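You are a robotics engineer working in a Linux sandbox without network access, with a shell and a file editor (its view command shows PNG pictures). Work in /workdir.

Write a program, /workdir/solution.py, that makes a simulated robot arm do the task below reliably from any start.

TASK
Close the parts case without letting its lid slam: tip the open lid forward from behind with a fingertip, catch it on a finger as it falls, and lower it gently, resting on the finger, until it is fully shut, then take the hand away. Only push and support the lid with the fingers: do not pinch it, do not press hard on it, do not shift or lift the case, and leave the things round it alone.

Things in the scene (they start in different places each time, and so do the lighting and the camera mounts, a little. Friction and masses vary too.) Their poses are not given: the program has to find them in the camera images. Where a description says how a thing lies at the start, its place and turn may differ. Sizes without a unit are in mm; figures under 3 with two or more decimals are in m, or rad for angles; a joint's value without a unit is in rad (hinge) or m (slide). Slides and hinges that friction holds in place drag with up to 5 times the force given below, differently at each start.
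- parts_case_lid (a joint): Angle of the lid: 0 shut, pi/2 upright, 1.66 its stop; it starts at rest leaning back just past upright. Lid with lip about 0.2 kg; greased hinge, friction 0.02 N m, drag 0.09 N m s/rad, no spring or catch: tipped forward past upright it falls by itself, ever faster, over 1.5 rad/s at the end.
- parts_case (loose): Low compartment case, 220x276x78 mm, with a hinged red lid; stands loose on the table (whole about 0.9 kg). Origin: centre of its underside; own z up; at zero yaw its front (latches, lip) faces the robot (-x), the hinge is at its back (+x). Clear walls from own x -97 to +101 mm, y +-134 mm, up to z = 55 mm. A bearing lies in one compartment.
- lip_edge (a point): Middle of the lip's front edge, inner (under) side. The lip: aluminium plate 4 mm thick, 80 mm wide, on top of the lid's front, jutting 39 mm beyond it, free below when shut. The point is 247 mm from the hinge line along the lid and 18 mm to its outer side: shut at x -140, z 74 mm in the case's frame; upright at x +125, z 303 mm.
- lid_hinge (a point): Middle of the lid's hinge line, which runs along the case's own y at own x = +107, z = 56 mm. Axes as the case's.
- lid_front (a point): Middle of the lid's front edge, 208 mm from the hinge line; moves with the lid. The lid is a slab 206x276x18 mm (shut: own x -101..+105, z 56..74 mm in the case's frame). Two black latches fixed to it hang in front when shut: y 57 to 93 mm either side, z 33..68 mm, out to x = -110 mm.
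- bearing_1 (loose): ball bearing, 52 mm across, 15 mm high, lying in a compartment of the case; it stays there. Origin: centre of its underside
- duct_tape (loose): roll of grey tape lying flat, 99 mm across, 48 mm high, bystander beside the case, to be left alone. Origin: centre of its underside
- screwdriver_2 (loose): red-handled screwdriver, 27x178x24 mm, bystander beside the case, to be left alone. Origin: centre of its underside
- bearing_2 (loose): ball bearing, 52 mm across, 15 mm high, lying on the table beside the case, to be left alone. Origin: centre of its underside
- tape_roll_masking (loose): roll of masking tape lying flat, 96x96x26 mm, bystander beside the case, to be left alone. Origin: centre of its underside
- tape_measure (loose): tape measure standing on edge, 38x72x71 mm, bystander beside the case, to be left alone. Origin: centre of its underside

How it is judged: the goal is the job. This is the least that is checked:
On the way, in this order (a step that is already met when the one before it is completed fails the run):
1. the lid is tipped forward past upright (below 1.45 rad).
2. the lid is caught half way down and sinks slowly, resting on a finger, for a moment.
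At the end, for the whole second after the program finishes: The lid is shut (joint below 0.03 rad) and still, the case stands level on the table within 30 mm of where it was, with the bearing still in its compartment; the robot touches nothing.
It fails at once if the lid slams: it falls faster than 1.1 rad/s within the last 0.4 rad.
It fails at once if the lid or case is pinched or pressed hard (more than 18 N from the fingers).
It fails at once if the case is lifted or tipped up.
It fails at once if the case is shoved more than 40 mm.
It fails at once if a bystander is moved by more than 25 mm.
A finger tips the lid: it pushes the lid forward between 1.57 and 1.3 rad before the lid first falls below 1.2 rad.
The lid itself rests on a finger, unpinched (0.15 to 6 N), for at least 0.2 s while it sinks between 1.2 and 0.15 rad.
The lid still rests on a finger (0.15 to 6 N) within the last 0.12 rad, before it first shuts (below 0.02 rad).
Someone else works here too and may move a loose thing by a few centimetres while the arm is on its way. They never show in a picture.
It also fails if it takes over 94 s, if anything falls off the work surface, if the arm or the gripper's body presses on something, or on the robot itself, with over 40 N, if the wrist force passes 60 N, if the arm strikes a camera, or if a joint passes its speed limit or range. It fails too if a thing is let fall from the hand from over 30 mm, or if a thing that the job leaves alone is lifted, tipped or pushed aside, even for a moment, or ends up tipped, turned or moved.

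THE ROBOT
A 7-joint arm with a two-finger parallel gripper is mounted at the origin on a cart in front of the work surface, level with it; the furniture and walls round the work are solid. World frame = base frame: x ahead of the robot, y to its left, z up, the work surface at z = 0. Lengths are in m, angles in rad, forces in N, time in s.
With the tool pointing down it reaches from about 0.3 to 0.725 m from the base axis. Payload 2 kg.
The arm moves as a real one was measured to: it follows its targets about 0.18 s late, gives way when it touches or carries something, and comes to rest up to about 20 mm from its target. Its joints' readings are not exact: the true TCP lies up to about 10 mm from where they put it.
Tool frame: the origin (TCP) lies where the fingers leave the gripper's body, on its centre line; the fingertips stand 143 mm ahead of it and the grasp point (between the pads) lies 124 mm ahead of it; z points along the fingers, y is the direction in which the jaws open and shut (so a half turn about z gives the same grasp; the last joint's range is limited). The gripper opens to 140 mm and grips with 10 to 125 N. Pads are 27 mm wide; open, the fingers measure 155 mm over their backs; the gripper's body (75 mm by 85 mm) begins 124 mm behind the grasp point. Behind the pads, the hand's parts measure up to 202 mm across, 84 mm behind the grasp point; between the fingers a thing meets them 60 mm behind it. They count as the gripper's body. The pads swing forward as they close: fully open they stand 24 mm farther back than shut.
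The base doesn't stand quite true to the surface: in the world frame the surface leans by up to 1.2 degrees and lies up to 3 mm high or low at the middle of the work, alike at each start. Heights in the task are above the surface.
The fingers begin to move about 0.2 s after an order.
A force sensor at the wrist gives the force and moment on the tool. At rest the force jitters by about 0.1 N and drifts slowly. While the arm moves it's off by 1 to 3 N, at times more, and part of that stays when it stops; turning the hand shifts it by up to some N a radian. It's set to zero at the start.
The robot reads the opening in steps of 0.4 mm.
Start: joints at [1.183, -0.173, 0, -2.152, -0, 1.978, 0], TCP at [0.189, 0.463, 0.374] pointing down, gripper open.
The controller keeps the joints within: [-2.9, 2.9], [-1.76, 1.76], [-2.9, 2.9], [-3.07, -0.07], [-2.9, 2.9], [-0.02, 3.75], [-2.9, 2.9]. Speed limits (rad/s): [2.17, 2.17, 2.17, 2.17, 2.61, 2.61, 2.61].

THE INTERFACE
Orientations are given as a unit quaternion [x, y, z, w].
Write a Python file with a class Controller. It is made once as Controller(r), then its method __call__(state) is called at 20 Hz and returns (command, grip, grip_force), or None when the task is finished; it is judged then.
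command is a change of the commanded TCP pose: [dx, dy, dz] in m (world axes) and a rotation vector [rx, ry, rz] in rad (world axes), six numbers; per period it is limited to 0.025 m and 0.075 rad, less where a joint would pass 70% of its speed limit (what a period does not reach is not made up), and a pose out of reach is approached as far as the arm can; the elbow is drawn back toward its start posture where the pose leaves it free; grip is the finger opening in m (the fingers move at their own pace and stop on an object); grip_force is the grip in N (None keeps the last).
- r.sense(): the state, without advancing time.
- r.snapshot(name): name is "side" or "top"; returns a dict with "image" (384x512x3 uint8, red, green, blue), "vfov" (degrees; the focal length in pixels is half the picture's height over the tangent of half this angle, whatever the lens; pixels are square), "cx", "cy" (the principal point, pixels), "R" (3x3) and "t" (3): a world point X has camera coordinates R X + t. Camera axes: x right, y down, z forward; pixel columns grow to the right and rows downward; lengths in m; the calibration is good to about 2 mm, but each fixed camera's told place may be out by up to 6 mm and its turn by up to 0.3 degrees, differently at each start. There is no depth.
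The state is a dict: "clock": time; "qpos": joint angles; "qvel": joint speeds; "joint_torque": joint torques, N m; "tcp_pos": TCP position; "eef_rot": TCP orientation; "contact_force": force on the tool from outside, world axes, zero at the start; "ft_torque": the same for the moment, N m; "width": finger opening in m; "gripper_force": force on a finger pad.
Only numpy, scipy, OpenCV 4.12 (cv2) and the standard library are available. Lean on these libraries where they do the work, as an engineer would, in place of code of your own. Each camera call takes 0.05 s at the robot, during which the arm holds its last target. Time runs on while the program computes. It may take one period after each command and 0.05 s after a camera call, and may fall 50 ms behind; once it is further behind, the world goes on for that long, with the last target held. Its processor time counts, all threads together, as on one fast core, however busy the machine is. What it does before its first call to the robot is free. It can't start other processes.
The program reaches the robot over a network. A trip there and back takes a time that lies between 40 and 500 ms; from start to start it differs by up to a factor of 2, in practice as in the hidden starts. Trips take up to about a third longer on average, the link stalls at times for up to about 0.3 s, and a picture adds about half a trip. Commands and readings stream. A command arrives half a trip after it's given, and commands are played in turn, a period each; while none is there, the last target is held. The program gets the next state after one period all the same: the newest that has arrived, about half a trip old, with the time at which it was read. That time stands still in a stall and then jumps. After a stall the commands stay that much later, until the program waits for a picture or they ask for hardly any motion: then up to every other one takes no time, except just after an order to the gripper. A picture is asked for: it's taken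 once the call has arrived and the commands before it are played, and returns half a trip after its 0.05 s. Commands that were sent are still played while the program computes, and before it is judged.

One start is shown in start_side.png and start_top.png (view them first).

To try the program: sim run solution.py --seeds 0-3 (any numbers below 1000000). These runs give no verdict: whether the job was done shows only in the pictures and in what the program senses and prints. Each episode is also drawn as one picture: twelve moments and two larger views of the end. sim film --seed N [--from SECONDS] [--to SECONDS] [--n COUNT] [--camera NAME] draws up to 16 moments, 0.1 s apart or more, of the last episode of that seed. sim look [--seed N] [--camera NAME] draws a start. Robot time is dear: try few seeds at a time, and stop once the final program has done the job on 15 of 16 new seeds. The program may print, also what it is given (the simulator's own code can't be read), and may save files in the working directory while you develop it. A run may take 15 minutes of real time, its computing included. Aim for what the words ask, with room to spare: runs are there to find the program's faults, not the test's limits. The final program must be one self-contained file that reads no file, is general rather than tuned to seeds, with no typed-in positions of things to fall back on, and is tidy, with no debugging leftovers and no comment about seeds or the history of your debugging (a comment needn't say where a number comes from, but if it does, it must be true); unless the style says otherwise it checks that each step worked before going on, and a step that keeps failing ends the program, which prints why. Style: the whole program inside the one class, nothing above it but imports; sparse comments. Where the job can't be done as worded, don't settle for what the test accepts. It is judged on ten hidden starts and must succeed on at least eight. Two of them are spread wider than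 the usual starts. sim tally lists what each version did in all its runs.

View /workdir/start_side.png

View /workdir/start_top.png

```bash
cd /workdir; ls -la; sim --help; sim run --help; sim look --help; sim film --help; nproc; python -c "import matplotlib; print(matplotlib.__version__)"
```

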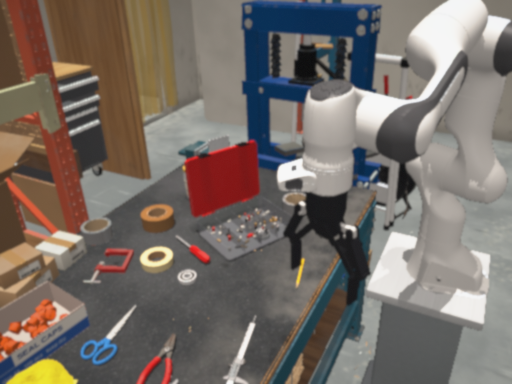

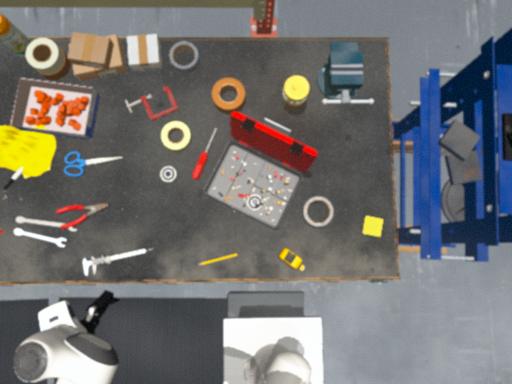

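```text
total 568
drwxr-xr-x  3 agent agent   4096 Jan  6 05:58 .
drwxr-xr-x 23 root  root    4096 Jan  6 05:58 ..
drwxr-xr-x  2 agent agent   4096 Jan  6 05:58 pics
-rw-r--r--  1 agent agent 242404 Jan  1  1970 start_side.png
-rw-r--r--  1 agent agent 322997 Jan  1  1970 start_top.png
usage: sim [-h] {run,look,film,tally} ...

positional arguments:
  {run,look,film,tally}

options:
  -h, --help            show this help message and exit
usage: sim run [-h] [--seeds SEEDS] [--film] program

positional arguments:
  program

options:
  -h, --help     show this help message and exit
  --seeds SEEDS
  --film
usage: sim look [-h] [--seed SEED] [--camera CAMERA]

options:
  -h, --help       show this help message and exit
  --seed SEED
  --camera CAMERA
usage: sim film [-h] [--seed SEED] [--from START] [--to STOP] [--n N]
                [--camera CAMERA]

options:
  -h, --help       show this help message and exit
  --seed SEED
  --from START
  --to STOP
  --n N
  --camera CAMERA
4
Traceback (most recent call last):
  File "<string>", line 1, in <module>
    import matplotlib; print(matplotlib.__version__)
    ^^^^^^^^^^^^^^^^^
ModuleNotFoundError: No module named 'matplotlib'
```

```bash
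cd /workdir; for s in 0 1 2 3 4 5; do sim look --seed $s; done; ls -la pics; sim tally
```

```text
picture: /workdir/pics/look_1.png
picture: /workdir/pics/look_2.png
picture: /workdir/pics/look_3.png
picture: /workdir/pics/look_4.png
picture: /workdir/pics/look_5.png
picture: /workdir/pics/look_6.png
total 1420
drwxr-xr-x 2 agent agent   4096 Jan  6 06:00 .
drwxr-xr-x 3 agent agent   4096 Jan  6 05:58 ..
-rw-r--r-- 1 agent agent 236305 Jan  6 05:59 look_1.png
-rw-r--r-- 1 agent agent 238736 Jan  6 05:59 look_2.png
-rw-r--r-- 1 agent agent 240192 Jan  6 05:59 look_3.png
-rw-r--r-- 1 agent agent 240224 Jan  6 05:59 look_4.png
-rw-r--r-- 1 agent agent 234026 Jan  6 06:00 look_5.png
-rw-r--r-- 1 agent agent 244241 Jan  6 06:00 look_6.png
no runs yet
```

```bash
cd /workdir; mkdir -p data; cat > cap.py <<'E'
import numpy as np, pickle, glob
class Controller:
    def __init__(s,r):
        s.r=r
    def __call__(s,st):
        n=len(glob.glob('/workdir/data/cap*.pkl'))
        d={c:s.r.snapshot(c) for c in('top','side')}
        d['st']=st
        pickle.dump(d,open('/workdir/data/cap%02d.pkl'%n,'wb'))
        print(n,st, s.r.sense()['clock'])
        for c in('top','side'): print({k:v for k,v in d[c].items() if k!='image'})
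        return None
E
time sim run cap.py --seeds 0-0; ls data
```

```text
seed 0: ran (3.02 s)
  peaks (forces smoothed over 0.04 s; joint_speed as a share of its limit): {'wrist_N': 0.05, 'joint_speed': 0.0}
  printed:
    0 {'clock': 0.0, 'qpos': array([ 1.18298311e+00, -1.71046211e-01,  2.09223744e-05, -2.15386809e+00,
            9.98889001e-08,  1.97818935e+00,  2.42236699e-05]), 'qvel': array([-0.00215974, -0.00056861, -0.00183297, -0.00014691,  0.00111117,
            0.00399644,  0.00024237]), 'joint_torque': array([  0.33415698, -26.54805155,   0.23173493,  24.33583552,
             0.66849215,   2.66507291,   0.05203935]), 'tcp_pos': array([0.18886379, 0.46236145, 0.37207654]), 'eef_rot': array([ 0.8301087 ,  0.55759678, -0.00192176,  0.00129303]), 'contact_force': array([0., 0., 0.]), 'ft_torque': array([-0.00178398, -0.00115394, -0.00268339]), 'gripper_force': 0.0, 'width': 0.139978} 1.45
    {'vfov': 46.60621422491147, 'cx': 258.37625638134546, 'cy': 191.5961697277552, 'R': array([[ 0.00270582, -0.99997698, -0.00622284],
           [-0.99321759, -0.00196409, -0.11625388],
           [ 0.11623899,  0.0064952 , -0.99320004]]), 't': array([0.07252461, 0.54703469, 1.43862474])}
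    {'vfov': 46.28571112932745, 'cx': 257.4382290418189, 'cy': 187.28979646304577, 'R': array([[-0.89170162, -0.45143215, -0.03282114],
           [-0.17465932,  0.41008255, -0.89516838],
           [ 0.41756716, -0.79249058, -0.44451811]]), 't': array([0.47996095, 0.23563526, 1.31261329])}
1 run
cap00.pkl

real	0m13.629s
user	0m0.059s
sys	0m0.037s
```

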